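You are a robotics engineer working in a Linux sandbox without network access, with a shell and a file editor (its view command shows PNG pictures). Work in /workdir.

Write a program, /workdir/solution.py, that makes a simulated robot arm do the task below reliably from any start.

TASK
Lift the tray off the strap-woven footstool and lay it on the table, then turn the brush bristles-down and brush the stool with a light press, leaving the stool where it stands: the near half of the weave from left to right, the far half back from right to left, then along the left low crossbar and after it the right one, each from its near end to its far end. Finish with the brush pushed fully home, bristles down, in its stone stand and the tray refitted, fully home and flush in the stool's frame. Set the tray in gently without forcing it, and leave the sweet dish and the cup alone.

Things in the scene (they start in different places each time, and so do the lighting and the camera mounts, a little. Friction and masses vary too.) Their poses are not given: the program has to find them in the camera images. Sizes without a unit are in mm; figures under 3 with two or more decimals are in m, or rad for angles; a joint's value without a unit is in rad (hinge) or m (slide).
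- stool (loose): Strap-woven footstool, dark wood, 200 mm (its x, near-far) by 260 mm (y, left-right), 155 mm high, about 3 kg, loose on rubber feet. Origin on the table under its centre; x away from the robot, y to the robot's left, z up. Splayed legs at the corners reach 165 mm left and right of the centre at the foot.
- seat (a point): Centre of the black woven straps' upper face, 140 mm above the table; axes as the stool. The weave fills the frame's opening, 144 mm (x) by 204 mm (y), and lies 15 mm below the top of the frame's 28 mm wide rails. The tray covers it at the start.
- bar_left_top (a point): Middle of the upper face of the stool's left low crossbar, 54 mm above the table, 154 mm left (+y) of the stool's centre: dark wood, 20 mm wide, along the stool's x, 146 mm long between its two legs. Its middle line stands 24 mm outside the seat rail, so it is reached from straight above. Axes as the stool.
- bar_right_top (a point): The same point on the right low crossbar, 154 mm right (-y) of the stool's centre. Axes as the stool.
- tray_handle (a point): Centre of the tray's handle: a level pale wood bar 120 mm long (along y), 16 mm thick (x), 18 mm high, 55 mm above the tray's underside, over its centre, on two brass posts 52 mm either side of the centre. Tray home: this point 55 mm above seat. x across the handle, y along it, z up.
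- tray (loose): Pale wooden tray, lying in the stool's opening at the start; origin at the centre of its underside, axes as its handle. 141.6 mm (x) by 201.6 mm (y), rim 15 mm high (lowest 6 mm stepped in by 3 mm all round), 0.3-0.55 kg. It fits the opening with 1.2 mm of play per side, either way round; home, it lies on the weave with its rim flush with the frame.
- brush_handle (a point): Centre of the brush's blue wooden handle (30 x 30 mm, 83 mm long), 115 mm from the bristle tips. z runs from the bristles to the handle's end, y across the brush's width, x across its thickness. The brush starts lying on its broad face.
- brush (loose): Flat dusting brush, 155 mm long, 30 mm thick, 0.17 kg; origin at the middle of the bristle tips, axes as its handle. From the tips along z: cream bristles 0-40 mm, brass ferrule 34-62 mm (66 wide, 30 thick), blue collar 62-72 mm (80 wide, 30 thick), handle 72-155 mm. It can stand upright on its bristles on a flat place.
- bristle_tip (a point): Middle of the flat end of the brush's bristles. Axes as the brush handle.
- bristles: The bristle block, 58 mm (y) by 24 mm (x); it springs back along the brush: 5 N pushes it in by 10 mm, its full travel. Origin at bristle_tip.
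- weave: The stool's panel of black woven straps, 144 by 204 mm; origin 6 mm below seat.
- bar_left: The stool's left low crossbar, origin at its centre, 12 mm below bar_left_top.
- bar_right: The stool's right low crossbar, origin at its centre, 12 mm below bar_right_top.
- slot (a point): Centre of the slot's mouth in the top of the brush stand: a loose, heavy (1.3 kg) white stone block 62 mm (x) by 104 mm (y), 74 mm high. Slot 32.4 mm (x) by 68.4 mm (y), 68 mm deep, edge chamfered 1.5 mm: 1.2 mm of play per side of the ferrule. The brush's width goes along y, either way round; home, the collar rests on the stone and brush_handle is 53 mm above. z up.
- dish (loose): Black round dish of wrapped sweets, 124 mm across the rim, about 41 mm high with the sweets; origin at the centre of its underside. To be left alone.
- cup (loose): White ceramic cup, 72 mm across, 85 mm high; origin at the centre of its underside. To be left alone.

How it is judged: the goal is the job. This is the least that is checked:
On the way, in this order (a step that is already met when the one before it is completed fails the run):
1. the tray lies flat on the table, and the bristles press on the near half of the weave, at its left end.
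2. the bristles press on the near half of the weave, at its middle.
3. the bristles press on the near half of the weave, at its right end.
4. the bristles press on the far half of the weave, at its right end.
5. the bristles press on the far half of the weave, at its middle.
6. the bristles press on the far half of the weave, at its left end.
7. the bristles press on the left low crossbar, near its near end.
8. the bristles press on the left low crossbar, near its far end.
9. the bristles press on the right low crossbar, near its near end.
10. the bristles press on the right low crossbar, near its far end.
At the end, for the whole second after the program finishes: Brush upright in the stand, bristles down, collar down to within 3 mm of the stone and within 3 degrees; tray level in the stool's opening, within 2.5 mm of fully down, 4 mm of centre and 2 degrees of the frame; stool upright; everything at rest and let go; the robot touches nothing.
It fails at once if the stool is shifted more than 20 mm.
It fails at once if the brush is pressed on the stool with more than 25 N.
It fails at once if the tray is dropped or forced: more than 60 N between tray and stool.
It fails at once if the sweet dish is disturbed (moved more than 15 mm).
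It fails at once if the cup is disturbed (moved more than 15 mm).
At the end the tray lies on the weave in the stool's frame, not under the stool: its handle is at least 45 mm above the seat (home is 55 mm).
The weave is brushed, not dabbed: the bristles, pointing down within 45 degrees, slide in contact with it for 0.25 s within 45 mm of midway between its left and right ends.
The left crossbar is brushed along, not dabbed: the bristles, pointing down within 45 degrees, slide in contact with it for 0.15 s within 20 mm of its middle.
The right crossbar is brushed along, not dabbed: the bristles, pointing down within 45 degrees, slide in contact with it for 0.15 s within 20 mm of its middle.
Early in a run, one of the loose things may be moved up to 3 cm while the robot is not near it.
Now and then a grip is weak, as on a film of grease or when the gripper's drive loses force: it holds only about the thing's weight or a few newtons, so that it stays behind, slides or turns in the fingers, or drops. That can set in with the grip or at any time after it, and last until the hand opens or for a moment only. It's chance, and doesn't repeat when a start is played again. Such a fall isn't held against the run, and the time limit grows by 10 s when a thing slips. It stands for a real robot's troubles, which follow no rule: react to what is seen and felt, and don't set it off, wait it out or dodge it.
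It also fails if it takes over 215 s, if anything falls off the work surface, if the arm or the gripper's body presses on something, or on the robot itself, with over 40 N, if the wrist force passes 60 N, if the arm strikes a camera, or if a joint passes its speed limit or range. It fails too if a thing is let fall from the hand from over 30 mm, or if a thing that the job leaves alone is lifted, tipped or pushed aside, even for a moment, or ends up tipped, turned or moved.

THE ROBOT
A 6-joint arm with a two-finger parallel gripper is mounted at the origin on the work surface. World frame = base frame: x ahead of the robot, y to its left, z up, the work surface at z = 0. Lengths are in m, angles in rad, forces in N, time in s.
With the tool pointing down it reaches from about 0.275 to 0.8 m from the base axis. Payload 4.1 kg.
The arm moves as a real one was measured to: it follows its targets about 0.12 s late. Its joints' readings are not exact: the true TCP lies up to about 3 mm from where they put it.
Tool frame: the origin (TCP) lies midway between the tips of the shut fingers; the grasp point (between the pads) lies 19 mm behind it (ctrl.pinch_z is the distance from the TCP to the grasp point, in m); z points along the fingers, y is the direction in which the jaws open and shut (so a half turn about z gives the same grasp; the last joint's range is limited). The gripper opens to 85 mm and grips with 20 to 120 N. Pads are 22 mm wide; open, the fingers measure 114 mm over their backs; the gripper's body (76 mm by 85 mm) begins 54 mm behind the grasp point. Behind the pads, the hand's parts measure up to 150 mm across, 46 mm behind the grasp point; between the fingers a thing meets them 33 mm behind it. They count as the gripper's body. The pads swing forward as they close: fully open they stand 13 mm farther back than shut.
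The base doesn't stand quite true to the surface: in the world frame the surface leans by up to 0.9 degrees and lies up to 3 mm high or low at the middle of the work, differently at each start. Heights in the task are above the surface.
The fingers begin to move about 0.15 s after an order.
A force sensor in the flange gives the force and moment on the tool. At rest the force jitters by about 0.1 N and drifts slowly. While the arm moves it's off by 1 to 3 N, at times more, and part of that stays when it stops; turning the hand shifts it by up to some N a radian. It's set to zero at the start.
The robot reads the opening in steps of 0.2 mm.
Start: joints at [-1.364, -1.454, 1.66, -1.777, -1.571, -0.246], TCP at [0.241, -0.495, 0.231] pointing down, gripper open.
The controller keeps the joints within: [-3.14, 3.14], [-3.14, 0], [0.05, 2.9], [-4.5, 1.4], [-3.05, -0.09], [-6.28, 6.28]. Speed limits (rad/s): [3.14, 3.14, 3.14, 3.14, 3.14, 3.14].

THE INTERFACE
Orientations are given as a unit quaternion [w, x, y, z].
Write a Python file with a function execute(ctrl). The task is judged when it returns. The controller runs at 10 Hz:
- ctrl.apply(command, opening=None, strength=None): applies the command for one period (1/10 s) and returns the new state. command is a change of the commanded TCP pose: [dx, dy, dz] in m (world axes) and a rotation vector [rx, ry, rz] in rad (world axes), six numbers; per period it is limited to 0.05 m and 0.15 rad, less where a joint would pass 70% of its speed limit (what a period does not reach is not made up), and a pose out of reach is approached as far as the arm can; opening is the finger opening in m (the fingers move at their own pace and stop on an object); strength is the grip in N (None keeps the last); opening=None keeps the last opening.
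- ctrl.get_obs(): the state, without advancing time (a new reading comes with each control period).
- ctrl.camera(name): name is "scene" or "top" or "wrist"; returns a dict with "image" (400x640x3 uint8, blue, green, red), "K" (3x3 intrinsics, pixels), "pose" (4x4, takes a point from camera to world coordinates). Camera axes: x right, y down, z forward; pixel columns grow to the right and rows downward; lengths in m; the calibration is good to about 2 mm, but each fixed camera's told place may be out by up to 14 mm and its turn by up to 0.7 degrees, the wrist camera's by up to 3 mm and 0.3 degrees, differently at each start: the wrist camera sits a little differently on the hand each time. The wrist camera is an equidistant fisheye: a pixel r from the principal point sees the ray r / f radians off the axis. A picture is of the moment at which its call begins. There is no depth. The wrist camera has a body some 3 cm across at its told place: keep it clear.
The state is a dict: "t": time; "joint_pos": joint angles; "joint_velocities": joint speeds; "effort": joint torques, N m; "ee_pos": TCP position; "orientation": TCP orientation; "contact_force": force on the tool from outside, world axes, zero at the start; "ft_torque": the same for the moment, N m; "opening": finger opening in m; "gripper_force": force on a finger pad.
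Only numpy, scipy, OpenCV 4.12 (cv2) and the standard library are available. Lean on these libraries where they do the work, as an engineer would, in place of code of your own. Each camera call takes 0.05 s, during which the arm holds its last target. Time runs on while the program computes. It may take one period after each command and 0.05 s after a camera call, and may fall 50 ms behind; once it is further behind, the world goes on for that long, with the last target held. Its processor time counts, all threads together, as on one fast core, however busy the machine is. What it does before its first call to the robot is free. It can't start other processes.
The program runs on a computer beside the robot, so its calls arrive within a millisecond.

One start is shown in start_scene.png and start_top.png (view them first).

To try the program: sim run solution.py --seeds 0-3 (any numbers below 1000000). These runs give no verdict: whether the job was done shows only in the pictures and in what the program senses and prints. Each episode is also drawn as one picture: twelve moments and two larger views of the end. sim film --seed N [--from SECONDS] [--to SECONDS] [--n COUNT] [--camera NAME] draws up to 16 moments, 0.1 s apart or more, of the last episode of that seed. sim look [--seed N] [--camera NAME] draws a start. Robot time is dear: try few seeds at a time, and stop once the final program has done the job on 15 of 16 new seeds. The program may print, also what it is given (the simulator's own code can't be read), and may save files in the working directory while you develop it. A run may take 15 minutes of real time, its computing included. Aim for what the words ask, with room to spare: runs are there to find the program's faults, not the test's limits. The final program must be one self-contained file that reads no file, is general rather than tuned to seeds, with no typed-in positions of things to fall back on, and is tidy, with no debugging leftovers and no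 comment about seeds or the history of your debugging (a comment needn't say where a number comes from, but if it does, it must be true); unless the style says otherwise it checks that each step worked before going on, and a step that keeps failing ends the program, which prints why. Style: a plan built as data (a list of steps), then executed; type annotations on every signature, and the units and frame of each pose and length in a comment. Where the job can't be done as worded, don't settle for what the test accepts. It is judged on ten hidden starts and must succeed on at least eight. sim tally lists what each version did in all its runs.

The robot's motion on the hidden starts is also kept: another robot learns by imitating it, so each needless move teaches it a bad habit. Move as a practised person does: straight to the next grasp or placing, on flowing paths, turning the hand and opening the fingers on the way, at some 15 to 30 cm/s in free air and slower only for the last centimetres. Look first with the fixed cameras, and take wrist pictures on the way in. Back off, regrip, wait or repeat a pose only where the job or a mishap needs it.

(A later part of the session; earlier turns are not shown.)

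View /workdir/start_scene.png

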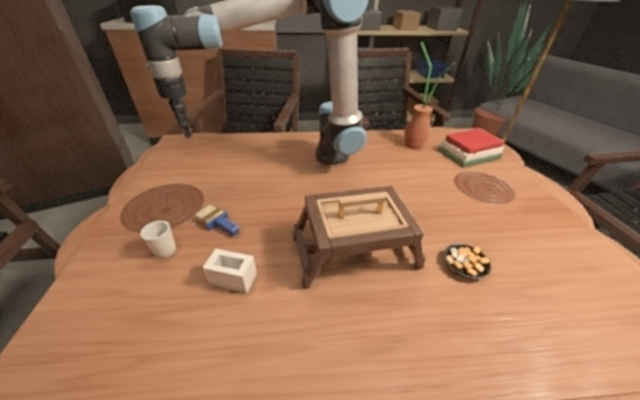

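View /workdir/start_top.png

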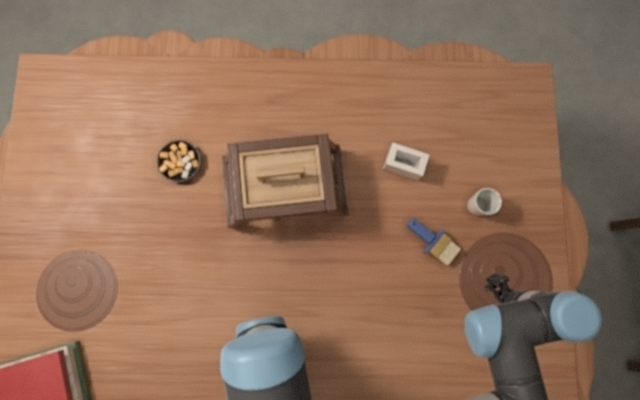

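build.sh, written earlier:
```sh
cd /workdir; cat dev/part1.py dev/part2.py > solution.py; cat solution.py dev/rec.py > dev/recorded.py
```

```bash
cd /workdir; python3 - <<'E'
s=open('dev/part1.py').read()
a=s.index("def hidden(");b=s.index("# ---------------------------------------------------------------- shapes")
s=s[:a]+'''def first_hit(eye: Array, rays: Array, blocks: Array, poses: Array) -> Array:
    """At what multiple of its length each world ray (n, 3) from eye first meets one of the boxes.

    The boxes stand at one pose, giving (n,), or at m poses, giving (m, n); a miss is infinite.
    """
    to_local = np.swapaxes(poses[..., :3, :3], -1, -2)
    origin = to_local @ (eye - poses[..., :3, 3])[..., None]
    reach = (1 / (to_local @ rays.T + 1e-12)).astype(np.float32)
    result = np.inf
    for block in blocks:
        low, high = ((side[:, None] - origin).astype(np.float32) * reach for side in block)
        enter, leave = np.maximum(np.minimum(low, high).max(-2), 0), np.maximum(low, high).min(-2)
        result = np.minimum(result, np.where(enter < leave, enter, np.inf))
    return result


def plane_height(points: Array, place: Array, trust: float) -> float:
    """Height at place (x, y) of a plane through points (n, 3), drawn towards z = 0 by trust."""
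    rows = np.vstack([np.c_[np.ones(len(points)), points[:, :2] - place], trust * np.diag([1, 0.4, 0.4])])
    return float(np.linalg.lstsq(rows, np.r_[points[:, 2], 0, 0, 0], rcond=None)[0][0])


'''+s[b:]
s=s.replace("result &= ~hidden(points, self.eye, blocks, pose)","result &= first_hit(self.eye, points - self.eye, blocks, pose) > 1")
s=s.replace("view.shows(probes) & ~hidden(probes, view.eye, cores, pose)","view.shows(probes) & (first_hit(view.eye, probes - view.eye, cores, pose) > 1)")
# masked template match
a=s.index("    colours[~view.shows(grid");b=s.index("        if score > best_score:")
s=s[:a]+'''    shown = view.shows(grid.reshape(-1, 3)).reshape(xs.shape).astype(np.float32)
    colours *= shown[..., None]
    size = tuple(2 * half + 1)
    padded = [fft.next_fast_len(n, real=True) for n in xs.shape]
    colour_spectrum, shown_spectrum = fft.rfft2(np.moveaxis(colours, -1, 0), padded), fft.rfft2(shown, padded)

    def window_sums(image: Array) -> Array:
        return cv2.boxFilter(image, -1, size, normalize=False)[half[1]:-half[1], half[0]:-half[0]]

    def correlation(spectrum: Array) -> Array:
        return fft.irfft2(spectrum, padded)[..., :2 * slack[1] + 1, :2 * slack[0] + 1]

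    count = window_sums(shown) + 1
    means = np.moveaxis(window_sums(colours), -1, 0) / count
    variation = window_sums((colours ** 2).sum(-1)) - count * (means ** 2).sum(0)

    best_score, best_pose = -np.inf, around
    for yaw, patches in trials.items():
        template = np.zeros((size[1], size[0], 3), np.float32)
        for patch, (_, colour) in zip(patches, shape.paint):
            hull = cv2.convexHull(np.round((patch + half) * 16).astype(np.int32))
            cv2.fillConvexPoly(template, hull, (COLOUR_WEIGHTS * colour).tolist(), shift=4)
        layers = np.array(cv2.split(cv2.GaussianBlur(template, (3, 3), 0.7)))
        spectra = fft.rfft2(np.vstack([layers, (layers ** 2).sum(0)[None]]), padded).conj()
        sums = correlation(shown_spectrum * spectra)
        common = correlation((colour_spectrum * spectra[:3]).sum(0)) - (sums[:3] * means).sum(0)
        own = sums[3] - (sums[:3] ** 2).sum(0) / count
        _, score, _, peak = cv2.minMaxLoc(2 * common / (variation + own + 0.005 * np.prod(size)))
'''+s[b:]
a=s.index("FRAME, OPENING =");b=s.index("TRAY_RIM =")
s=s[:a]+'''FRAME, OPENING = box(199, 259, (119, 155)), box(146, 206, (155, 155))
CROSSBARS = mirrored(box(199, (144, 164), (30, 54)), [1])
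LEGS = [np.vstack([corners(box((73, 100), (141, 165), (10, 10))), corners(box((73, 100), (106, 130), (119, 119)))])
        * (x, y, 1) for x in (1, -1) for y in (1, -1)]
WOODWORK = [(part, DARK_WOOD) for part in (*LEGS, *map(corners, CROSSBARS), corners(FRAME))]
STOOL = Shape(
    solid=np.array([*mirrored(box((72, 100), 260, (119, 155)), [0]),
                    *mirrored(box(200, (102, 130), (119, 155)), [1]),
                    box(144, 204, (128, 140)), box(24, 290, (30, 54)), *CROSSBARS,
                    *mirrored(box((73, 100), (106, 140), (86, 119)), [0, 1]),
                    *mirrored(box((73, 100), (116, 151), (54, 86)), [0, 1]),
                    *mirrored(box((73, 100), (126, 165), (0, 54)), [0, 1])]),
    paint=[*WOODWORK, (corners(OPENING), STRAPS)],
    height=RAIL, period=np.pi,
    edges=joined(edges(FRAME, 8, 2, TOP), edges(OPENING, 8, 0, TOP, False),
                 *(edges(bar, 12, 2) for bar in CROSSBARS)))

'''+s[b:]
s=s.replace("WHITE: Colour","STRAPS: Colour = (-0.6, 0.04, 0.45)\nWHITE: Colour")
s=s.replace("PALE_WOOD: Colour = (0.3, 0.09, 0.12)","PALE_WOOD: Colour = (0.3, 0.07, 0.12)")
s=s.replace("""    rest: Pose = field(default_factory=shift)  # pose at rest on the table, in a frame on the table
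""","""    rest: Pose = field(default_factory=shift)  # pose at rest on the table, in a frame on the table
    tint: Callable[[Array], Array] | None = None  # picks out by colour the boxes solid[tinted]
    tinted: slice = field(default_factory=lambda: slice(None))

    @cached_property
    def bounds(self) -> Array:
        \"\"\"One box (1, 2, 3) round it all.\"\"\"
        return np.array([[self.solid[:, 0].min(0), self.solid[:, 1].max(0)]])

    @cached_property
    def skin(self) -> Array:
        \"\"\"Points spread over its edges.\"\"\"
        return np.vstack([*map(corners, self.solid), *(edges(block, 60).points for block in self.solid)])
""")
s=s.replace("edges=edges(TRAY_RIM, 5, 0.5, TOP, False))","""edges=edges(TRAY_RIM, 5, 0.5, TOP, False),
    tint=lambda colour: (colour[..., 1] > 0.03) & (colour[..., 2] < 0.3) & (colour[..., 0] > -0.6))""")
s=s.replace("""    edges=joined(edges(BRISTLES, 2.5, 0, BROAD, False), edges(FERRULE, 2.5, 1, BROAD, False),
                 edges(COLLAR, 3, 1, BROAD, False), edges(HANDLE, 6, 5, BROAD, False)),
    rest=shift(x=0.08, z=0.015) @ turn(y=-np.pi / 2))
""","""    edges=joined(edges(BRISTLES, 2.5, 0, BROAD, False), RIGID_EDGES),
    rest=shift(x=0.08, z=0.015) @ turn(y=-np.pi / 2),
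    tint=lambda colour: (colour[..., 2] > 0.62) & (colour[..., 0] > -2), tinted=slice(2, 4))
PRESSED_BRUSH = replace(BRUSH, edges=RIGID_EDGES)
""")
s=s.replace("BRUSH = Shape(","""RIGID_EDGES = joined(edges(FERRULE, 2.5, 1, BROAD, False), edges(COLLAR, 3, 1, BROAD, False),
                     edges(HANDLE, 6, 5, BROAD, False))
BRUSH = Shape(""")
s=s.replace("""    def sample(self""","""    def rays(self, where: Array) -> Array:
        \"\"\"Unit world directions of the fisheye's pixels (n, 2).\"\"\"
        angles = (where - self.intrinsics[:2, 2]) / self.intrinsics[0, 0]
        return np.c_[angles * np.sinc(norm(angles) / np.pi)[:, None], np.cos(norm(angles))] @ self.pose[:3, :3].T

    def sample(self""")
s=s.replace("# boxes that may be in the way","# boxes in the way, the hand's first")
s+='''

@dataclass(frozen=True)
class Blob:
    """Sight lines on and around the patch that has a thing's colour in a wrist picture."""
    eye: Array
    rays: Array    # (n, 3) unit, world
    inside: Array  # which of them have the colour
    free: Array    # how far (m) each runs before it meets another thing

    def overlap(self, shape: Shape, poses: Array) -> Array:
        """Intersection over union with the patch, for the thing at each of the poses (m, 4, 4)."""
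        depth = first_hit(self.eye, self.rays, shape.solid[shape.tinted], poses)
        expected = depth < self.free + 0.005
        return (expected & self.inside).sum(1) / (expected | self.inside).sum(1)


def find_blob(shape: Shape, view: View, near: Array, radius: float) -> Blob | None:
    """The largest patch of the thing's colour whose sight lines pass within radius (m) of near."""
    small = cv2.GaussianBlur(view.pixels, (5, 5), 1.5)[::2, ::2]
    mask = shape.tint(log_colour(small) - view.table_colour).astype(np.uint8)
    rows, columns = np.nonzero(mask)
    rays = view.rays(2.0 * np.c_[columns, rows])
    mask[rows, columns] = ((norm(np.cross(rays, near - view.eye)) < radius)
                           & np.isinf(first_hit(view.eye, rays, *view.screens[0])))
    mask = cv2.morphologyEx(cv2.morphologyEx(mask, cv2.MORPH_OPEN, np.ones((2, 2))), cv2.MORPH_CLOSE, np.ones((5, 5)))
    outlines = cv2.findContours(mask, cv2.RETR_EXTERNAL, cv2.CHAIN_APPROX_SIMPLE)[0]
    outline = max(outlines, key=cv2.contourArea, default=None)
    if outline is None or cv2.contourArea(outline) < 40:
        return None
    mask = cv2.drawContours(np.zeros_like(mask), [outline], 0, 1, cv2.FILLED)
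    x, y, width, height = cv2.boundingRect(outline)
    margin = 0.3 * max(width, height)
    low = np.maximum([x - margin, y - margin], 0)
    high = np.minimum([x + width + margin, y + height + margin], np.array(mask.shape[::-1]) - 1)
    where = np.round(low + qmc.Halton(2, scramble=False).random(600) * (high - low)).astype(int)
    rays = view.rays(2.0 * where)
    depths = np.array([first_hit(view.eye, rays, *screen) for screen in view.screens])
    kept = np.isinf(depths[0])
    return Blob(view.eye, rays[kept], mask[where[kept, 1], where[kept, 0]] > 0, depths.min(0)[kept])


def hunt(shape: Shape, blobs: Sequence[Blob], start: Pose, spread: Array, pivot: Array,
         count: int, rounds: int) -> tuple[Pose, float]:
    """The pose that best covers the blobs, by a shrinking random search, and its mean overlap.

    spread is how far to look from start along (m) and about (rad) the thing's own axes, turning
    about the point pivot of the thing.
    """
    random = np.random.default_rng(0)
    poses, scores = start[None], np.zeros(0)
    for scale in np.geomspace(1, 0.04, rounds):
        steps = random.normal(size=(count, 6)) * spread * scale
        moves = np.tile(np.eye(4), (count, 1, 1))
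        moves[:, :3, :3] = Rotation.from_rotvec(steps[:, 3:]).as_matrix()
        moves[:, :3, 3] = steps[:, :3] + pivot - moves[:, :3, :3] @ pivot
        poses = np.vstack([poses, poses[np.arange(count) % len(poses)] @ moves])
        scores = np.r_[scores, np.mean([blob.overlap(shape, poses[len(scores):]) for blob in blobs], axis=0)]
        best = np.argsort(-scores)[:count // 12]
        poses, scores = poses[best], scores[best]
    return poses[0], float(scores[0])
'''
s=s.replace("from scipy.spatial.transform import Rotation, Slerp","from scipy.spatial.transform import Rotation\nfrom scipy.stats import qmc")
open('dev/part1.py','w').write(s)
E
cat > dev/part2.py <<'E'


# ---------------------------------------------------------------- the arm

PERIOD = 0.1
FAST, BRISK, SLOW, CREEP = 0.27, 0.15, 0.06, 0.006  # TCP speeds, m/s
TURN_RATE = 1.1                                     # rad/s
SMOOTHING = 4                                       # periods over which corners are rounded
FLANGE, WRIST = 0.173, 0.273                        # distances behind the TCP
BUMP = 15.0                                         # a sudden force that stops a free move, N
Target = Callable[[], Pose]                         # a world pose that follows the latest sightings


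class Trouble(Exception):
    """A step went wrong and may be tried again."""


class Arm:
    """Flowing TCP motion: a lead pose runs along straight lines, and its running mean is commanded."""

    def __init__(self, ctrl: Any) -> None:
        self.ctrl = ctrl
        self.state = ctrl.get_obs()
        self.commanded = self.lead = self.tcp
        self.trail = deque([self.lead] * SMOOTHING, SMOOTHING)
        self.past = [(self.tcp, self.wrench)] * 12  # one entry a period
        self.opening: float = self.state['opening']
        self.strength: float | None = None
        self.after_tick: Callable[[], None] = lambda: None

    @property
    def tcp(self) -> Pose:
        pose = shift(*self.state['ee_pos'])
        pose[:3, :3] = Rotation.from_quat(self.state['orientation'], scalar_first=True).as_matrix()
        return pose

    @property
    def wrench(self) -> Array:
        """Force (N) and moment about the flange (N m), world axes. Its zero wanders."""
        return np.r_[self.state['contact_force'], self.state['ft_torque']]

    @property
    def time(self) -> float:
        return self.state['t']

    def wrench_change(self) -> Array:
        """The wrench less its level over the last second."""
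        return self.wrench - np.median([wrench for _, wrench in self.past[-10:-2]], axis=0)

    def tick(self) -> None:
        """Run one control period."""
        self.trail.append(self.lead)
        step = np.mean([np.hstack(gap(self.commanded, pose)) for pose in self.trail], axis=0)
        step /= max(1, norm(step[:3]) / 0.048, norm(step[3:]) / 0.14)
        self.state = self.ctrl.apply(step, opening=self.opening, strength=self.strength)
        self.commanded = displaced(self.commanded, step[:3], step[3:])
        self.past.append((self.tcp, self.wrench))
        self.after_tick()

    def wait(self, periods: int) -> None:
        for _ in range(periods):
            self.tick()

    def halt(self, pose: Pose) -> None:
        """Drop the motion still under way and hold the TCP at a pose."""
        self.lead = pose
        self.trail.extend([pose] * SMOOTHING)

    def bumped(self) -> bool:
        """Back off and raise Trouble at an unexpected force; else False."""
        if norm(self.wrench[:3] - self.past[-4][1][:3]) > BUMP:
            self.halt(self.past[-4][0])
            self.wait(3)
            raise Trouble("the hand bumped into something")
        return False

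    def glide(self, target: Target, speed: float, until: Callable[[], bool] | None = None) -> bool:
        """Lead straight to the target without stopping there; True if until ended the move."""
        while True:
            move, spin = gap(self.lead, target())
            periods = max(norm(move) / speed / PERIOD, norm(spin) / TURN_RATE / PERIOD)
            last = periods < 1.2
            self.lead = target() if last else displaced(self.lead, move / periods, spin / periods)
            self.tick()
            if (until or self.bumped)():
                return True
            if last:
                return False

    def arrive(self, target: Target, within: float) -> None:
        """Let the arm catch up with the target to within a distance (m)."""
        for _ in range(15):
            move, spin = gap(self.tcp, target())
            if norm(move) + 0.1 * norm(spin) < within:
                return
            self.glide(target, SLOW)
        self.commanded = self.tcp
        self.halt(self.tcp)
        raise Trouble("the arm does not reach its target")

    def lower(self, legs: Sequence[tuple[Pose, float]], force: float) -> bool:
        """Go down through (TCP pose, speed) legs until force (N) is felt from below; True if it is."""
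        for goal, speed in [*legs, *legs[-1:] * (SMOOTHING - 1)]:
            if self.glide(lambda: goal, speed, lambda: self.wrench_change()[2] > force):
                self.halt(shift(z=0.0002) @ self.tcp)
                return True
        return False

    def centre_between_walls(self, direction: Array) -> None:
        """Feel for a wall both ways along a level world direction and go to the middle."""
        start, walls = self.lead, []
        for side in (0.01, -0.01):
            self.arrive(lambda: start, 0.0003)
            free = self.wrench
            self.glide(lambda: shift(*side * direction) @ start, CREEP,
                       lambda: norm((self.wrench - free)[3:5]) > 0.4)
            walls.append((self.tcp - start)[:3, 3] @ direction)
            self.halt(start)
        self.halt(shift(*np.mean(walls) * direction) @ start)


def contact_force(change: Array, lever: Array) -> Array:
    """The world force (N) that explains a change of wrench, acting at lever (m) from the flange."""
    weights = np.repeat([1 / 0.8, 1 / 0.05], 3)  # the moment is read far more finely than the force
    model = np.vstack([np.eye(3), np.cross(lever, np.eye(3)).T])
    return np.linalg.lstsq(model * weights[:, None], change * weights, rcond=None)[0]


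def upward_force(change: Array, lever: Array) -> float:
    """The same for a force known to be vertical."""
    model = np.r_[UP / 0.8, np.cross(lever, UP) / 0.05]
    return float(model @ (change * np.repeat([1 / 0.8, 1 / 0.05], 3)) / (model @ model))


def comfortable(tcp: Pose) -> bool:
    """Whether the arm can hold the TCP at this pose well inside its joints' ranges."""
    wrist = (tcp @ shift(z=-WRIST))[:3, 3]
    return bool(tcp[2, 2] < -0.25 and norm(wrist[:2]) > 0.25 and norm(wrist - 0.16 * UP) < 0.82)


# ---------------------------------------------------------------- what the robot knows

ROOM = 0.03  # kept from other things on the way


@dataclass(eq=False)
class Thing:
    name: str
    shape: Shape
    pose: Pose
    sighted: float = -np.inf  # time of the last good fit in a wrist picture
    askew: bool = False       # not resting the way its shape describes
    lost: bool = False        # has left the hand: pose is only where that happened

    @property
    def steady_pose(self) -> Pose:
        """The pose, turned about the middle of its upper face to stand level unless it is askew."""
        if self.askew:
            return self.pose
        top = self.pose @ inv(self.shape.rest) @ shift(z=self.shape.height)
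        return (shift(*top[:3, 3]) @ turn(z=np.arctan2(top[1, 0], top[0, 0]))
                @ shift(z=-self.shape.height) @ self.shape.rest)


def misfit(shape: Shape, first: Pose, second: Pose) -> float:
    """The farthest (m) that any point of a thing lies from itself at two poses."""
    return float(norm(carry(first, shape.skin) - carry(second, shape.skin)).max())


class Scene:
    """The things' poses, kept up to date from the cameras."""

    def __init__(self, arm: Arm) -> None:
        self.arm = arm
        self.mount_error = np.eye(4)  # of the wrist camera, tool frame
        self.top_error = np.zeros(3)  # of the top camera's place, world
        self.held: Thing | None = None
        self.grip = np.eye(4)         # pose of the held thing in the tool frame
        top, wrist = self.view('top'), self.view('wrist')
        self.tray = Thing('tray', SEATED_TRAY, self.find(SEATED_TRAY, top, 'tray on the stool'))
        self.stool = Thing('stool', STOOL, self.tray.pose @ shift(z=-SEAT))
        self.brush = Thing('brush', BRUSH, self.find(BRUSH, top, 'brush'))
        self.dish = Thing('dish', DISH, self.find(DISH, top, 'dish'))
        self.stand, self.cup = self.find_white_things(top)
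        self.things = [self.stool, self.tray, self.brush, self.stand, self.cup, self.dish]
        self.calibrate(wrist)

    def view(self, name: str) -> View:
        self.arm.state = self.arm.ctrl.get_obs()
        shot, tcp = self.arm.ctrl.camera(name), self.arm.tcp
        if name == 'top':
            return View(shot['image'], shot['K'], shift(*-self.top_error) @ shot['pose'], False)
        pose = tcp @ inv(self.mount_error) @ inv(tcp) @ shot['pose']
        screens = [(hand_boxes(self.arm.state['opening']), tcp)]
        if self.held:
            self.held.pose = tcp @ self.grip
            screens.append((self.held.shape.solid + [[-0.002], [0.002]], self.held.pose))
        return View(shot['image'], shot['K'], pose, True, screens)

    def calibrate(self, wrist: View) -> None:
        """Correct the wrist camera by where it sees the open pads, then the top one by the brush."""
        tcp = self.arm.tcp
        pads = fit_edges(PADS, tcp, replace(wrist, screens=[]), np.repeat([0.003, 1e-5], 3), (10, 6, 4, 2))
        self.mount_error = inv(tcp) @ pads.pose
        from_top = self.brush.pose[:3, 3]
        if self.sight(self.brush, replace(wrist, pose=tcp @ inv(pads.pose) @ wrist.pose)):
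            self.top_error = (from_top - self.brush.pose[:3, 3]) * [1, 1, 0]
            for thing in self.things:
                if thing is not self.brush:
                    thing.pose = shift(*-self.top_error) @ thing.pose

    @staticmethod
    def search_everywhere(shape: Shape, view: View) -> Pose:
        """The best match in front of the robot, to about a centimetre."""
        yaws = np.arange(-shape.period / 2, shape.period / 2, 0.26) if shape.period else [0.0]
        cell = 0.016 if shape.height > 0.1 else 0.009
        return search_table(shape, view, shift(x=0.5) @ shape.rest, (0.3, 0.65), yaws, cell)[0]

    @staticmethod
    def search_near(shape: Shape, view: View, pose: Pose, reach: float = 0.02) -> tuple[Pose, float]:
        yaws = np.linspace(-0.2, 0.2, 7) if shape.period else [0.0]
        cell = 0.006 if shape.bounds[0, 1, 1] > 0.1 else 0.003
        return search_table(shape, view, pose, (reach, reach), yaws, cell)

    def find(self, shape: Shape, view: View, name: str) -> Pose:
        pose, score = self.search_near(shape, view, self.search_everywhere(shape, view))
        if score < 0.3:
            raise Trouble(f"the top camera does not show the {name}")
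        return pose

    def find_white_things(self, view: View) -> tuple[Thing, Thing]:
        """The stand and the cup: the two best white matches, told apart by shape."""
        first = self.search_everywhere(STAND, view)
        second = self.search_everywhere(STAND, replace(view, screens=[(STAND.solid * 1.4, first)]))
        pairs = [(self.search_near(STAND, view, a), self.search_near(CUP, view, b))
                 for a, b in ((first, second), (second, first))]
        stand, cup = max(pairs, key=lambda pair: pair[0][1] + pair[1][1])
        if min(stand[1], cup[1]) < 0.3:
            raise Trouble("the top camera does not show the stand and the cup")
        return Thing('stand', STAND, stand[0]), Thing('cup', CUP, cup[0])

    def follow_from_top(self, thing: Thing, view: View) -> None:
        """Take note if the top camera shows that a thing has been moved."""
        pose, score = self.search_near(thing.shape, view, thing.steady_pose, 0.04)
        if score > 0.45 and norm((pose - thing.pose)[:3, 3]) > 0.008:
            thing.pose = pose

    def screened(self, view: View, thing: Thing) -> View:
        """The view, with the things that may hide this one as screens."""
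        result = copy(view)
        result.screens = view.screens[:1 if thing is self.held else None]
        if thing is not self.stool and thing.shape is not SEATED_TRAY:
            result.screens += [(other.shape.solid, other.steady_pose)
                               for other in (self.stool, self.stand) if other is not thing]
        return result

    def sight(self, thing: Thing, view: View) -> bool:
        """Update a resting thing from a wrist picture; False if the picture does not settle it."""
        view, shape, guess = self.screened(view, thing), thing.shape, thing.steady_pose
        if thing.askew:
            fit = fit_edges(shape, guess, view, np.repeat([0.004, 0.04], 3))
        else:
            to_own_axes = np.abs(shape.rest[:3, :3].T)
            doubt = np.r_[to_own_axes @ [0.01, 0.01, 0.002], to_own_axes @ [0.006, 0.006, 0.1]]
            fit = fit_edges(shape, guess, view, doubt, (5, 3, 2))
            tracking = fit.good and self.arm.time - thing.sighted < 1.0
            if not tracking and view.shows(carry(guess, shape.edges.points[::5])).mean() > 0.45:
                guess, score = self.search_near(shape, view, guess, 0.045)
                moved = fit_edges(shape, guess, view, doubt)
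                if score > 0.3 and moved.agreed > fit.agreed + 0.1:
                    fit = moved
        if fit.good:
            thing.pose, thing.sighted = fit.pose, self.arm.time
            if shape is SEATED_TRAY:
                self.stool.pose = thing.steady_pose @ shift(z=-SEAT)
        return fit.good

    def measure_grip(self, view: View, shape: Shape) -> Pose | None:
        """The held thing's pose in the tool frame, if the wrist picture shows it."""
        tcp = view.screens[0][1]
        expected, view = tcp @ self.grip, self.screened(view, self.held)
        # Between the pads a thing can only slide, and turn about the direction they shut in.
        shut = np.abs(self.grip[1, :3]) > 0.7
        doubt = np.r_[np.where(shut, 0.0003, 0.003), np.where(shut, 0.03, 0.003)]
        fit = fit_edges(shape, expected, view, doubt, (5, 3, 2))
        if fit.good:
            return inv(tcp) @ fit.pose
        blob = find_blob(shape, view, tcp[:3, 3], 0.15) if fit.seen > 60 else None
        if blob:
            spread = np.r_[np.where(shut, 0, 0.008), np.where(shut, 0.35, 0)]
            pads = (inv(self.grip) @ shift(z=-PINCH))[:3, 3]
            pose, overlap = hunt(shape, [blob], expected, spread, pads, 100, 5)
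            fit = fit_edges(shape, pose, view, doubt)
            if fit.good:
                return inv(tcp) @ fit.pose
            if overlap > max(0.6, blob.overlap(shape, expected[None])[0] + 0.15):
                return inv(tcp) @ pose
        return None

    def locate(self, thing: Thing, views: Sequence[View], near: Array) -> bool:
        """Find a thing lying anyhow near a world point, from wrist pictures taken apart."""
        shape, views = thing.shape, [self.screened(view, thing) for view in views]
        blobs = [find_blob(shape, view, near, 0.3) for view in views]
        if not all(blobs):
            return False
        sights = [unit(blob.rays[blob.inside].mean(0)) for blob in blobs]
        across = [np.eye(3) - np.outer(sight, sight) for sight in sights]
        centre = np.linalg.solve(sum(across), sum(a @ blob.eye for a, blob in zip(across, blobs)))
        centre[2] = np.clip(centre[2], 0.01, 0.27)
        pivot = shape.solid[shape.tinted].mean((0, 1))
        attitudes = [turn(z=yaw) @ shape.rest for yaw in np.arange(0, shape.period, np.pi / 2)]
        attitudes += [np.eye(4), turn(z=np.pi / 2)] if thing is self.brush else []
        results = []
        for attitude in attitudes:
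            start = shift(*centre - attitude[:3, 3]) @ attitude @ shift(*-pivot)
            pose, _ = hunt(shape, blobs, start, np.repeat([0.015, 0.45], 3), pivot, 150, 12)
            for view in views:
                fit = fit_edges(shape, pose, view, np.repeat([0.004, 0.06], 3))
                pose = fit.pose if fit.good else pose
            overlap = np.mean([blob.overlap(shape, pose[None])[0] for blob in blobs])
            results.append((overlap + 0.2 * fit.agreed, overlap, pose))
        _, overlap, pose = max(results, key=lambda result: result[0])
        if overlap < 0.55:
            return False
        if thing is self.brush and pose[2, 0] < 0:
            pose = pose @ turn(z=np.pi)
        base = pose @ inv(shape.rest)
        thing.pose, thing.lost, thing.askew = pose, False, bool(tilt(base) > 0.1 or base[2, 3] > 0.012)
        return True

    def clearance(self, tcps: Array, opening: float, grip: Pose | None, ignore: Thing | None) -> Array:
        """For TCP poses (n, 4, 4), the room (m) round the hand, and round ignore if held at grip."""
        spheres = hand_spheres(opening)
        if grip is not None:
            spheres = np.vstack([spheres, np.pad(carry(grip, ignore.shape.skin), ((0, 0), (0, 1)))])
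        centres = carry(tcps, spheres[:, :3])
        room = centres[..., 2].copy()
        for thing in self.things:
            if thing is not ignore:
                local = carry(inv(thing.pose), centres)
                near = distance_to_boxes(local, thing.shape.bounds) - spheres[:, 3] < ROOM
                room[near] = np.minimum(room[near], distance_to_boxes(local[near], thing.shape.solid))
        return np.minimum((room - spheres[:, 3]).min(-1), ROOM)

    def room_round(self, points: Array, ignore: Thing) -> Array:
        """Distance (m) from sets of world points (..., n, 3) to the other things' bounds."""
        return np.min([distance_to_boxes(carry(inv(thing.pose), points), thing.shape.bounds).min(-1)
                       for thing in self.things if thing is not ignore], axis=0)

    def table_height(self, place: Array) -> float:
        """World z of the table at a world (x, y), from the things that rest on it."""
        feet = np.array([(thing.steady_pose @ inv(thing.shape.rest))[:3, 3] for thing in self.things
                         if thing is self.stool or thing.sighted > -np.inf
                         and not (thing is self.held or thing.askew or thing.lost)])
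        return plane_height(feet, place, 0.4)


def swing(start: Pose, goal: Pose, last_joint: float) -> tuple[Callable[[Array], Array], float]:
    """A turn of the hand, as attitudes (n, 4, 4) for shares of the way, and its size (rad).

    It is a yaw, the way round that keeps the last joint in range, and a tilt on top of that.
    """
    def angle_between(a: Array, b: Array) -> float:
        return float(np.angle(complex(*b[:2]) * complex(*a[:2]).conjugate()))

    yaw = angle_between(start[:3, 1], goal[:3, 1])
    wound = last_joint + angle_between(start[:3, 3], goal[:3, 3]) - yaw
    yaw += 2 * np.pi * np.sign(wound) * (abs(wound) > 5.2)
    lean = gap(start, turn(z=-yaw) @ goal)[1]

    def attitudes(shares: Array) -> Array:
        turns = Rotation.from_rotvec(np.outer(shares, yaw * UP)) * Rotation.from_rotvec(np.outer(shares, lean))
        poses = np.tile(np.eye(4), (len(shares), 1, 1))
        poses[:, :3, :3] = turns.as_matrix() @ start[:3, :3]
        return poses

    return attitudes, float(norm(yaw * UP + lean))


def plan_route(scene: Scene, goal: Pose, room: float) -> Array:
    """Lead poses, one a period, along the shortest arch to the goal that leaves room (m)."""
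    arm = scene.arm
    start, end = arm.lead[:3, 3], goal[:3, 3]
    attitudes, angle = swing(arm.lead, goal, arm.state['joint_pos'][5])
    arches = [np.array([start, end])]
    for rise, early, late in itertools.product((0, 0.02, 0.045, 0.08, 0.12, 0.17, 0.24), (0, 0.3, 0.6), (0.7, 1)):
        arch = start + np.outer([0, early, late, 1], end - start)
        arch[1:3, 2] = max(start[2], end[2]) + rise
        arches.append(arch)
    best_cost, best = np.inf, goal[None]
    for arch in sorted(arches, key=lambda points: norm(np.diff(points, axis=0)).sum()):
        covered = np.r_[0, np.cumsum(norm(np.diff(arch, axis=0)) + 1e-9)]
        if covered[-1] >= best_cost:
            break
        periods = max(1, round(max(covered[-1] / FAST, angle / TURN_RATE) / PERIOD))
        shares = np.linspace(0, 1, periods + 1)
        poses = attitudes(shares)
        poses[:, :3, 3] = np.transpose([np.interp(shares * covered[-1], covered, axis) for axis in arch.T])
        rounded = poses.copy()
        rounded[:, :3, 3] = convolve1d(poses[:, :3, 3], np.array([1, 2, 2, 2, 1]) / 8, axis=0, mode='nearest')
        clearance = scene.clearance(rounded, arm.opening or arm.state['opening'],
                                    scene.grip if scene.held else None, scene.held)
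        cost = covered[-1] + 0.4 * (np.maximum(1 - clearance / room, 0) ** 3).sum()
        if cost < best_cost:
            best_cost, best = cost, poses[1:]
    return best


# ---------------------------------------------------------------- skills

PINCH = 0.0187                   # from the TCP back to the grasp point
BRISTLE_STIFFNESS = 500.0        # N/m
PRESS = 2.7                      # on the bristles while brushing, N
SLIP = 0.006                     # movement in the fingers that counts as a slip
LEANS = np.radians([45, 50, 55])  # of the hand from the brush's axis, good for brushing, best first
TRAY_GRASP = shift(z=0.033) @ turn(z=-np.pi / 2) @ turn(x=np.pi)  # TCP in the tray's frame


def brush_grasp(lean: float, offset: float) -> Pose:
    """TCP in the brush's frame, the hand leaning by lean (rad) from the brush's z towards its x.

    The grasp point lies offset (m) along x, which keeps the fingertips off what the brush lies on.
    """
    return shift(x=offset, z=0.131) @ turn(y=lean) @ turn(x=np.pi) @ shift(z=PINCH)


@dataclass(frozen=True)
class Stroke:
    """A straight pass of the bristle tips over a level face; all in the stool's frame, m."""
    start: tuple[float, float]
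    end: tuple[float, float]
    height: float  # of the face
    lift: float    # height to which the tips rise afterwards
    speed: float   # m/s


@dataclass(frozen=True)
class Socket:
    """Where a thing goes straight down into another; heights (m) are of the thing above its home."""
    mouth: float      # it starts to enter
    narrows: float    # the close fit starts
    overshoot: float  # how far below home it may be sent before it is felt to stop


STOOL_SOCKET, STAND_SOCKET = Socket(0.015, 0.009, 0.0), Socket(0.062, 0.028, 0.005)


class Robot:
    """The skills the plan is made of. Each checks its own result and raises Trouble if it failed."""

    def __init__(self, ctrl: Any) -> None:
        self.arm = Arm(ctrl)
        self.scene = Scene(self.arm)
        self.arm.after_tick = self.watch
        self.watched: Thing | None = None    # looked at on the way
        self.picture: View | None = None     # taken, but not yet searched for it
        self.picture_time = -np.inf
        self.taken_from = np.eye(4)          # the held thing's pose when it was gripped
        self.first_grip = np.eye(4)          # and its pose in the tool frame then
        self.width = 0.0                     # of the held thing between the pads
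        self.slipping = False                # it has moved in the fingers
        self.committed = False               # it is about to be put down, slipping or not
        self.pressing = False                # the bristles are pushed in or out of sight
        self.tray_home = np.eye(4)
        self.touches = np.zeros((0, 3))      # stool (x, y), and how much higher it felt than it looked

    # ---- watching

    def watch(self) -> None:
        """Runs after each control period: feels the grip, and looks about twice a second."""
        arm, scene = self.arm, self.scene
        if scene.held and arm.state['opening'] < self.width - 0.006:
            self.lose()
        if self.picture:
            picture, self.picture = self.picture, None
            if self.watched:
                scene.sight(self.watched, picture)
        elif (self.watched or scene.held) and arm.time - self.picture_time > 0.39:
            self.picture, self.picture_time = scene.view('wrist'), arm.time
            if scene.held:
                self.check_grip(self.picture)

    def lose(self) -> None:
        thing, self.scene.held = self.scene.held, None
        thing.lost = True
        self.arm.opening = self.width + 0.035
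        self.arm.halt(self.arm.commanded)
        raise Trouble(f"the {thing.name} has left the fingers")

    def check_grip(self, view: View) -> None:
        """Follow the held thing in the fingers, and stop if it slips while that can still help."""
        scene, thing = self.scene, self.scene.held
        grip = scene.measure_grip(view, PRESSED_BRUSH if self.pressing else thing.shape)
        if grip is None:
            return
        if misfit(thing.shape, grip, self.first_grip) < SLIP:
            if not self.pressing:
                scene.grip = displaced(scene.grip, *(0.35 * part for part in gap(scene.grip, grip)))
            return
        scene.grip = self.first_grip = grip
        self.slipping = True
        tray_under_way = thing is scene.tray and norm((thing.pose - self.taken_from)[:2, 3]) > 0.02
        if not (self.committed or tray_under_way):
            self.arm.halt(self.arm.commanded)
            raise Trouble(f"the {thing.name} slips in the fingers")

    def require_sighting(self, thing: Thing) -> None:
        for _ in range(14):
            if self.arm.time - thing.sighted < 1.5:
                return
            self.arm.tick()
        thing.lost = thing.shape.tint is not None and thing.shape is not SEATED_TRAY
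        raise Trouble(f"the wrist camera does not find the {thing.name}")

    # ---- moving

    def holding_at(self, pose: Target) -> Target:
        """The TCP target that brings the held thing to a world pose."""
        return lambda: pose() @ inv(self.scene.grip)

    def travel(self, target: Target, room: float = ROOM) -> None:
        """Flow to a TCP target through free air."""
        goal = target()
        route = plan_route(self.scene, goal, room)
        for index, pose in enumerate(route, 1):
            self.arm.lead = displaced(pose, *(index / len(route) * part for part in gap(goal, target())))
            self.arm.tick()
            self.arm.bumped()

    def rise(self, height: float) -> None:
        goal = shift(z=height) @ self.arm.lead
        self.arm.glide(lambda: goal, BRISK)

    # ---- taking and letting go

    def hold(self, thing: Thing) -> None:
        """Make sure that the thing is in the hand, in a sound grip."""
        scene = self.scene
        if scene.held is thing and self.slipping:
            self.put_back(thing)
        if scene.held is not thing:
            self.take_tray() if thing is scene.tray else self.take_brush()

    def close_on(self, thing: Thing, tcp: Target, width: float, strength: float) -> None:
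        """Shut the fingers, as the hand arrives, on a thing that is width (m) across."""
        arm, scene = self.arm, self.scene
        self.watched = None
        arm.arrive(tcp, 0.004)
        arm.opening, arm.strength = 0.0, strength
        openings = deque([np.inf] * 2, 2)
        for _ in range(12):
            arm.tick()
            now = arm.state['opening']
            if now < width + 0.003 and (arm.state['gripper_force'] > strength / 2 or openings[0] - now < 0.001):
                break
            openings.append(now)
        if abs(arm.state['opening'] - width) > 0.004:
            arm.opening, thing.lost = width + 0.035, thing.shape is not SEATED_TRAY
            raise Trouble(f"the fingers missed the {thing.name}")
        scene.held, scene.grip, self.width = thing, inv(arm.tcp) @ thing.steady_pose, width
        self.slipping = self.committed = self.pressing = False
        grip, self.picture_time = scene.measure_grip(scene.view('wrist'), thing.shape), arm.time
        self.first_grip = scene.grip = scene.grip if grip is None else grip
        self.taken_from = arm.tcp @ scene.grip

    def take(self, thing: Thing, grasp: Pose, width: float, strength: float) -> None:
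        """Go to a thing and grip it, with the TCP at grasp in the thing's frame."""
        arm = self.arm

        def short_by(distance: float) -> Target:
            return lambda: thing.steady_pose @ grasp @ shift(z=-distance)

        self.watched, arm.opening = thing, width + 0.03
        self.travel(short_by(0.075))
        self.require_sighting(thing)
        arm.glide(short_by(0.02), BRISK)
        arm.opening = width + 0.016
        arm.glide(short_by(0), SLOW)
        self.close_on(thing, short_by(0), width, strength)

    def open_fingers(self) -> Thing:
        """Release the held thing where it rests."""
        arm, scene = self.arm, self.scene
        thing, scene.held = scene.held, None
        thing.pose, thing.askew = arm.tcp @ scene.grip, True
        arm.opening, self.watched = self.width + 0.03, None
        for _ in range(10):
            arm.tick()
            if arm.state['opening'] > self.width + 0.006:
                return thing
        raise Trouble("the fingers do not open")

    def let_go(self) -> None:
        """Release the held thing, draw the fingers back, and see how it has come to rest."""
        arm = self.arm
        thing = self.open_fingers()
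        away = arm.lead @ shift(z=-0.055)
        arm.glide(lambda: away, BRISK)
        if not self.scene.sight(thing, self.scene.view('wrist')):
            arm.wait(4)
            thing.lost = not self.scene.sight(thing, self.scene.view('wrist'))

    def take_tray(self) -> None:
        scene, tray = self.scene, self.scene.tray
        if tilt(tray.pose) > 1.1:
            raise Trouble("the tray has overturned")
        tray.pose = nearest_way_round(tray.pose, scene.stool.pose)
        self.take(tray, TRAY_GRASP, 0.016, 50)
        if tray.shape is SEATED_TRAY:
            tray.shape, self.tray_home = TRAY, scene.stool.pose @ shift(z=SEAT)
        self.rise(0.035)

    def choose_brush_grasp(self) -> tuple[Pose, float]:
        """The roomiest grasp (TCP in the brush's frame) and its lean, favouring those good for brushing."""
        scene, brush = self.scene, self.scene.brush
        options = []
        for way, lean in itertools.product((0, np.pi), [*LEANS, *np.radians([35, 65, 20, 75, 0])]):
            pose = brush.steady_pose @ turn(z=way)
            grasp = brush_grasp(lean, 0.01 * max(pose[2, 0], 0))
            tcps = np.array([pose @ grasp @ shift(z=-back) for back in (0.02, 0.045, 0.075)])
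            if comfortable(tcps[0]):
                in_stand = self.brush_home() @ grasp
                room = [scene.clearance(tcps, 0.05, None, brush).min(),
                        scene.clearance(in_stand[None], 0.03, None, brush)[0]]
                cost = 300 * np.maximum(0.012 - np.array(room), 0) @ [1, 0.3]
                cost += abs(lean - LEANS[0]) + (lean not in LEANS) + 0.2 * norm(gap(self.arm.lead, tcps[0])[1])
                options.append((cost, room[0], turn(z=way) @ grasp, lean))
        _, room, grasp, lean = min(options, key=lambda option: option[0], default=(0, -1, None, 0))
        if room < -0.004:
            raise Trouble("the brush lies where the hand cannot get at it")
        brush.pose = brush.pose @ turn(z=np.pi * (grasp[1, 1] > 0))
        return turn(z=np.pi * (grasp[1, 1] > 0)) @ grasp, lean

    def take_brush(self) -> None:
        grasp, lean = self.choose_brush_grasp()
        self.take(self.scene.brush, grasp, 0.03, 90)
        self.rise(0.04)
        if lean not in LEANS:
            self.regrip_brush()

    # ---- mishaps

    def put_back(self, thing: Thing) -> None:
        """Get rid of a grip that has slipped."""
        scene, arm = self.scene, self.arm
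        self.committed, self.watched = True, None
        pose = arm.tcp @ scene.grip
        if thing is scene.tray:
            if norm((pose - self.taken_from)[:2, 3]) < 0.03:
                place = self.taken_from
                self.insert(lambda: place, STOOL_SOCKET)
                self.let_go()
        elif tilt(pose) > 0.9 and carry(pose, BRUSH.skin)[:, 2].min() < self.taken_from[2, 3]:
            pads = (arm.tcp @ shift(z=-PINCH))[:3, 3]
            drop = max(pads[2] - (self.taken_from @ shift(z=0.131))[2, 3] - 0.016, 0)
            arm.lower([(shift(z=-drop) @ arm.lead, 0.04)], 6)
            grip = scene.measure_grip(scene.view('wrist'), BRUSH)
            scene.grip = scene.grip if grip is None else grip
            self.open_fingers()
            thing.pose, thing.askew = shift(*(thing.pose - self.taken_from)[:2, 3]) @ self.taken_from, False
            away = arm.lead @ shift(z=-0.055)
            arm.glide(lambda: away, BRISK)
        else:
            self.regrip_brush()

    def standing_place(self) -> Pose:
        """The nearest pose in which the held brush can stand on its bristles, on the weave or the table."""
        scene = self.scene
        now, stool = self.arm.tcp @ scene.grip, scene.stool.steady_pose
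        facing = turn(z=np.arctan2(-now[0, 1], now[1, 1]))
        spots = [(stool @ shift(x, y, SEAT))[:3, 3] for x in (-0.02, 0.02) for y in (-0.05, 0, 0.05)]
        spots += [np.append(place, scene.table_height(place))
                  for place in now[:2, 3] + np.array(list(itertools.product(np.linspace(-0.12, 0.12, 7), repeat=2)))]
        poses = np.array([shift(*spot) @ facing for spot in spots])
        cost = norm(poses[:, :3, 3] - now[:3, 3])
        for grip in (scene.grip, inv(brush_grasp(LEANS[0], 0))):
            tcps = shift(z=ROOM) @ poses @ inv(grip)
            cost += 20 * (ROOM - scene.clearance(tcps, 0.06, grip, scene.brush))
            cost += [not comfortable(tcp) for tcp in tcps]
        return poses[np.argmin(cost)]

    def regrip_brush(self) -> None:
        """Stand the brush on its bristles, open the fingers, and grip it afresh."""
        arm, scene, brush = self.arm, self.scene, self.scene.brush
        self.committed, self.pressing = True, False
        tips = (arm.tcp @ scene.grip)[:3, 3]
        if scene.room_round(tips[None], brush) < 0.015:
            self.rise(max(RAIL + 0.025 - tips[2], 0.01))
        place = self.standing_place()
        self.travel(self.holding_at(lambda: shift(z=0.03) @ place))
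        self.touch_down(lambda: place, 1.5)
        arm.wait(SMOOTHING)
        self.open_fingers()
        grasp = brush_grasp(LEANS[0], 0)
        self.watched = brush
        arm.glide(lambda: brush.pose @ grasp, SLOW)
        arm.wait(SMOOTHING)
        self.require_sighting(brush)
        self.close_on(brush, lambda: brush.pose @ grasp, 0.03, 90)
        self.rise(0.04)

    def find_again(self, thing: Thing) -> None:
        """Look for a thing that has left the hand: below where it did, then where the top camera has it."""
        arm, scene = self.arm, self.scene
        self.watched = None
        where = thing.pose[:3, 3]
        self.rise(0.05)
        if thing.sighted > -np.inf and norm((thing.pose - self.taken_from)[:2, 3]) < 0.03:
            thing.pose, thing.askew = self.taken_from, True
            arm.wait(SMOOTHING)
            if scene.sight(thing, scene.view('wrist')):
                thing.lost = False
                return
        for _ in range(2):
            above = np.append(unit(where[:2]) * np.clip(norm(where[:2]), 0.36, 0.66), 0.37)
            lookout = shift(*above) @ turn(z=np.arctan2(-arm.lead[0, 1], arm.lead[1, 1]) + np.pi) @ turn(x=np.pi)
            views = []
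            for side in (0.06, -0.06):
                self.travel(lambda: lookout @ shift(x=-0.05, y=side))
                arm.wait(2)
                views.append(scene.view('wrist'))
            if scene.locate(thing, views, where * [1, 1, 0.5]):
                return
            where = scene.search_everywhere(thing.shape, scene.view('top'))[:3, 3]
        raise Trouble(f"the {thing.name} is nowhere to be seen")

    # ---- the tray on the table

    def free_spot(self) -> Pose:
        """A tray pose on the table, clear of the other things, near the stool and the brush."""
        scene = self.scene
        spots = np.array([(x, y, 0) for x in np.arange(0.2, 0.7, 0.01) for y in np.arange(-0.4, 0.4, 0.025)
                          if 0.315 < np.hypot(x, y) < 0.7])
        facing = shift(*-self.tray_home[:3, 3]) @ nearest_way_round(self.tray_home, scene.tray.pose)
        rim = carry(facing, np.vstack([corners(TRAY_RIM)[::2], edges(TRAY_RIM, 70, 0, TOP, False).points]))
        room = scene.room_round(spots[:, None] + rim, scene.tray)
        way = 3 * norm(spots - self.tray_home[:3, 3]) + norm(spots - scene.brush.pose[:3, 3])
        spot = spots[np.argmin(way + 30 * np.maximum(0.06 - room, 0))]
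        return shift(*spot[:2], scene.table_height(spot[:2])) @ facing

    def lay_tray(self) -> None:
        arm, scene = self.arm, self.scene
        spot = self.free_spot()
        self.travel(self.holding_at(lambda: shift(z=0.04) @ spot))
        arm.glide(self.holding_at(lambda: shift(z=0.007) @ spot), 0.1)
        arm.lower([(shift(z=-0.01) @ spot @ inv(scene.grip), CREEP)], 3.5)
        self.let_go()
        top = scene.view('top')
        for thing in (scene.brush, scene.stand, scene.dish, scene.cup):
            scene.follow_from_top(thing, top)
            arm.tick() if thing is scene.stand else None

    def tray_on_table(self) -> bool:
        scene, tray = self.scene, self.scene.tray
        return bool(tilt(tray.pose) < 0.06 and abs(tray.pose[2, 3]) < 0.015
                    and scene.room_round(carry(tray.pose, TRAY.skin), tray) > 0.02)

    # ---- brushing

    def flange_to_tips(self) -> Array:
        """World vector (m) from the force sensor to the bristle tips."""
        return self.arm.tcp[:3, :3] @ (self.scene.grip[:3, 3] + FLANGE * UP)

    def touch_down(self, face: Target, press: float) -> tuple[float, Array]:
        """Lower the tips on to a face until they press (N).

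        Returns how much higher (m) than face it felt, and the wrench as it read in the air.
        """
        arm = self.arm
        begin = len(arm.past)
        arm.glide(self.holding_at(lambda: shift(z=0.018) @ face()), 0.2)
        arm.glide(self.holding_at(lambda: shift(z=0.006) @ face()), SLOW)
        self.pressing = True
        touching, depth = self.holding_at(face)(), 0.004
        for _ in range(4):
            arm.glide(lambda: shift(z=-depth) @ touching, SLOW)
            arm.arrive(lambda: shift(z=-depth) @ touching, 0.001)
            in_air = [wrench for tcp, wrench in arm.past[begin:] if (tcp - touching)[2, 3] > 0.005]
            free = np.median(in_air[-3:], axis=0) if in_air else arm.past[begin - 1][1]
            felt = upward_force(arm.wrench - free, self.flange_to_tips())
            if 0.6 < felt < 5:
                higher = (arm.tcp - touching)[2, 3] + felt / BRISTLE_STIFFNESS
                arm.lead = shift(z=higher - press / BRISTLE_STIFFNESS) @ touching
                return higher, free
            depth += 0.0035 if felt < 1 else -0.004
        raise Trouble("the bristles do not meet the face they should")

    def brush_along(self, stroke: Stroke) -> None:
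        arm, scene = self.arm, self.scene

        def tips_at(place: tuple[float, float], height: float) -> Target:
            higher = plane_height(self.touches, np.array(place), 0.15)
            return lambda: scene.stool.steady_pose @ shift(*place, height + higher) @ turn(z=-np.pi / 2)

        above = self.holding_at(tips_at(stroke.start, stroke.height + 0.018))
        move, spin = gap(arm.lead, above())
        if not (stroke.height == SEAT and norm(move) < 0.09 and norm(spin) < 0.05):
            self.watched = None if len(self.touches) else scene.stool
            self.travel(self.holding_at(tips_at(stroke.start, RAIL + ROOM)))
            if self.watched:
                self.require_sighting(scene.stool)
            self.watched = None
        higher, free = self.touch_down(tips_at(stroke.start, stroke.height), PRESS)
        higher += plane_height(self.touches, np.array(stroke.start), 0.15)
        self.touches = np.vstack([self.touches, (*stroke.start, higher)])

        begin = len(arm.past)
        start, end = (tips_at(place, stroke.height)()[:3, 3] for place in (stroke.start, stroke.end))
        finish = shift(*end - start) @ arm.lead
        arm.glide(lambda: finish, stroke.speed)
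        arm.wait(2)
        change = np.mean([wrench for _, wrench in arm.past[begin:]], axis=0) - free
        arm.glide(lambda: shift(z=stroke.lift - stroke.height) @ finish, 0.2)
        self.pressing = False
        if norm(contact_force(change, self.flange_to_tips())) < 0.8:
            raise Trouble("the bristles lost touch on the way")

    # ---- putting things home

    def insert(self, home: Target, socket: Socket) -> None:
        """Lower the held thing straight to its home pose, feeling for the middle if it catches."""
        arm, scene = self.arm, self.scene
        correction = np.eye(4)
        for _ in range(3):
            seated = correction @ self.holding_at(home)()
            legs = [(socket.mouth + 0.003, 0.1), (socket.narrows + 0.003, 0.015 + socket.mouth / 2),
                    (socket.narrows - 0.002, 0.009), (0.003, 0.015 + socket.narrows), (-socket.overshoot, CREEP)]
            above = (arm.lead - seated)[2, 3]
            legs = [(shift(z=height) @ seated, speed) for height, speed in legs if height < max(above, 0.001)]
            self.committed = True
            arm.lower(legs, 5)
            short = (arm.tcp @ scene.grip - home())[2, 3]
            if short < 0.0045:
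                return
            if short > socket.mouth - 0.003:
                break
            caught = arm.lead = shift(z=0.002) @ arm.lead
            for axis in home()[:3, :2].T:
                arm.centre_between_walls(axis)
            correction = shift(*(arm.lead - caught)[:3, 3]) @ correction
        self.rise(socket.mouth + 0.02 - short)
        raise Trouble(f"the {scene.held.name} catches on the way in")

    def brush_home(self) -> Pose:
        """The brush's pose in the stand, the way round that has the hand leaning towards the robot."""
        stand = nearest_way_round(self.scene.stand.steady_pose, turn(z=np.pi))
        return stand @ shift(z=STAND.height - STAND_SOCKET.mouth)

    def stand_brush(self) -> None:
        arm, stand = self.arm, self.scene.stand
        self.watched = stand
        self.travel(self.holding_at(lambda: shift(z=STAND_SOCKET.mouth + 0.05) @ self.brush_home()))
        self.require_sighting(stand)
        arm.glide(self.holding_at(lambda: shift(z=STAND_SOCKET.mouth + 0.012) @ self.brush_home()), 0.1)
        self.watched, self.pressing = None, True
        self.insert(self.brush_home, STAND_SOCKET)
        self.let_go()

    def brush_in_stand(self) -> bool:
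        pose, home = self.scene.brush.pose, self.brush_home()
        return bool(norm((pose @ shift(z=0.067) - home @ shift(z=0.067))[:3, 3]) < 0.009 and tilt(pose) < 0.15)

    def refit_tray(self) -> None:
        arm, scene = self.arm, self.scene

        def home() -> Pose:
            """Where the tray came from, unless the stool is seen to have moved since."""
            seen = scene.stool.steady_pose @ shift(z=SEAT)
            seen[2, 3] = self.tray_home[2, 3]
            pose = seen if misfit(TRAY, seen, self.tray_home) > 0.0045 else self.tray_home
            return nearest_way_round(pose, scene.tray.pose)

        self.watched = scene.stool
        self.travel(self.holding_at(lambda: shift(z=STOOL_SOCKET.mouth + ROOM) @ home()))
        self.watched = None
        self.insert(home, STOOL_SOCKET)
        self.let_go()

    def tray_in_stool(self) -> bool:
        relative = inv(self.scene.stool.steady_pose @ shift(z=SEAT)) @ self.scene.tray.pose
        return bool(norm(relative[:2, 3]) < 0.008 and abs(relative[0, 1]) < 0.04 and tilt(relative) < 0.035
                    and self.scene.tray.pose[2, 3] - self.tray_home[2, 3] < 0.003)


# ---------------------------------------------------------------- the plan

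ATTEMPTS = 5


@dataclass(frozen=True)
class Step:
    name: str
    thing: str                                   # what it needs in the hand
    act: Callable[[Robot], None]
    done: Callable[[Robot], bool] | None = None  # for a step that leaves the thing somewhere


def brushing(name: str, stroke: Stroke) -> Step:
    return Step(f"brush {name}", 'brush', lambda robot: robot.brush_along(stroke))


# The strokes stop 6 mm or more short of the rails and legs; on the crossbars they run 2 mm outside
# the middle line, for room beside the seat rail.
PLAN = [
    Step("lay the tray on the table", 'tray', Robot.lay_tray, Robot.tray_on_table),
    brushing("the near half of the weave", Stroke((-0.035, 0.082), (-0.035, -0.082), SEAT, SEAT + 0.022, 0.13)),
    brushing("the far half of the weave", Stroke((0.035, -0.082), (0.035, 0.082), SEAT, RAIL + ROOM, 0.13)),
    brushing("the left crossbar", Stroke((-0.038, 0.156), (0.038, 0.156), BAR, RAIL + ROOM, 0.09)),
    brushing("the right crossbar", Stroke((-0.038, -0.156), (0.038, -0.156), BAR, RAIL + ROOM, 0.09)),
    Step("put the brush in its stand", 'brush', Robot.stand_brush, Robot.brush_in_stand),
    Step("refit the tray", 'tray', Robot.refit_tray, Robot.tray_in_stool),
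]


def perform(robot: Robot, step: Step) -> None:
    """Carry out one step, recovering from mishaps; raises Trouble if it keeps failing."""
    scene = robot.scene
    thing = getattr(scene, step.thing)

    def finished() -> bool:
        if thing.lost:
            robot.find_again(thing)
        return step.done is not None and scene.held is not thing and step.done(robot)

    for _ in range(ATTEMPTS):
        try:
            if finished():
                return
            robot.hold(thing)
            step.act(robot)
            if step.done is None or finished():
                return
            raise Trouble(f"the {thing.name} is not where it should be")
        except Trouble as trouble:
            print(f"{robot.arm.time:.1f} s, {step.name}: {trouble}")
    raise Trouble(f"could not {step.name} in {ATTEMPTS} attempts")


def execute(ctrl: Any) -> None:
    try:
        robot = Robot(ctrl)
        for step in PLAN:
            perform(robot, step)
        robot.arm.wait(SMOOTHING)
        print(f"Done in {robot.arm.time:.1f} s.")
    except Trouble as trouble:
        print(f"Stopped: {trouble}.")
E
sed -i 's/import uniform_filter1d/import convolve1d/' dev/part1.py
sed -i "s/'rise','feel_press','guard'/'rise','brush_home','flange_to_tips'/; s/_wrap(Arm,'press')/_wrap(Arm,'lower');_wrap(Scene,'locate')/" dev/rec.py
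sh dev/build.sh; python3 dev/t5.py | cut -c1-140
cat > dev/t9.py <<'E'
from tools import *
import sys;sys.path.insert(0,'.');import solution as S
r=pickle.load(open('runs/r001.pkl','rb'))
class C:
    k=0
    def get_obs(s):return r['pics'][s.k]['obs']
    def camera(s,n):
        c=r['pics'][s.k];s.k+=s.k==0;return c
c=C();rb=S.Robot(c);sc=rb.scene;P=r['pics'][30]['poses'];true=P['stool']
for t in sc.things:t.pose=P[t.name]
sc.tray.shape=S.TRAY;print(fmt(true))
fe=S.fit_edges
def f(sh,*a,**k):
    x=fe(sh,*a,**k)
    if sh is S.STOOL:print('     ',fmt(x.pose),x.seen,'%.2f'%x.agreed)
    return x
S.fit_edges=f
for k in (14,15,16,32,33,34,38,39):
  for d in ((0,0),(0,.028),(.02,-.02)):
    c.k=k;sc.held=sc.brush if k>25 else sc.tray;sc.grip=r['pics'][k]['grip'];sc.stool.pose=S.shift(*d)@true;sc.stool.sighted=-9
    v=sc.view('wrist');t=time.process_time();print(k,d,sc.sight(sc.stool,v),'%.3f'%(time.process_time()-t))
S.fit_edges=fe;sc.stool.pose=true;sc.held=sc.brush
for k in range(28,49):
    c.k=k;sc.grip=r['pics'][34]['grip'];v=sc.view('wrist');t=time.process_time();g=sc.measure_grip(v,S.BRUSH if k<35 else S.PRESSED_BRUSH)
    print(k,'%.3f'%(time.process_time()-t),None if g is None else (fmt(S.inv(g)),round(S.misfit(S.BRUSH,g,sc.grip)*1e3,1)))
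E
python3 dev/t9.py
```

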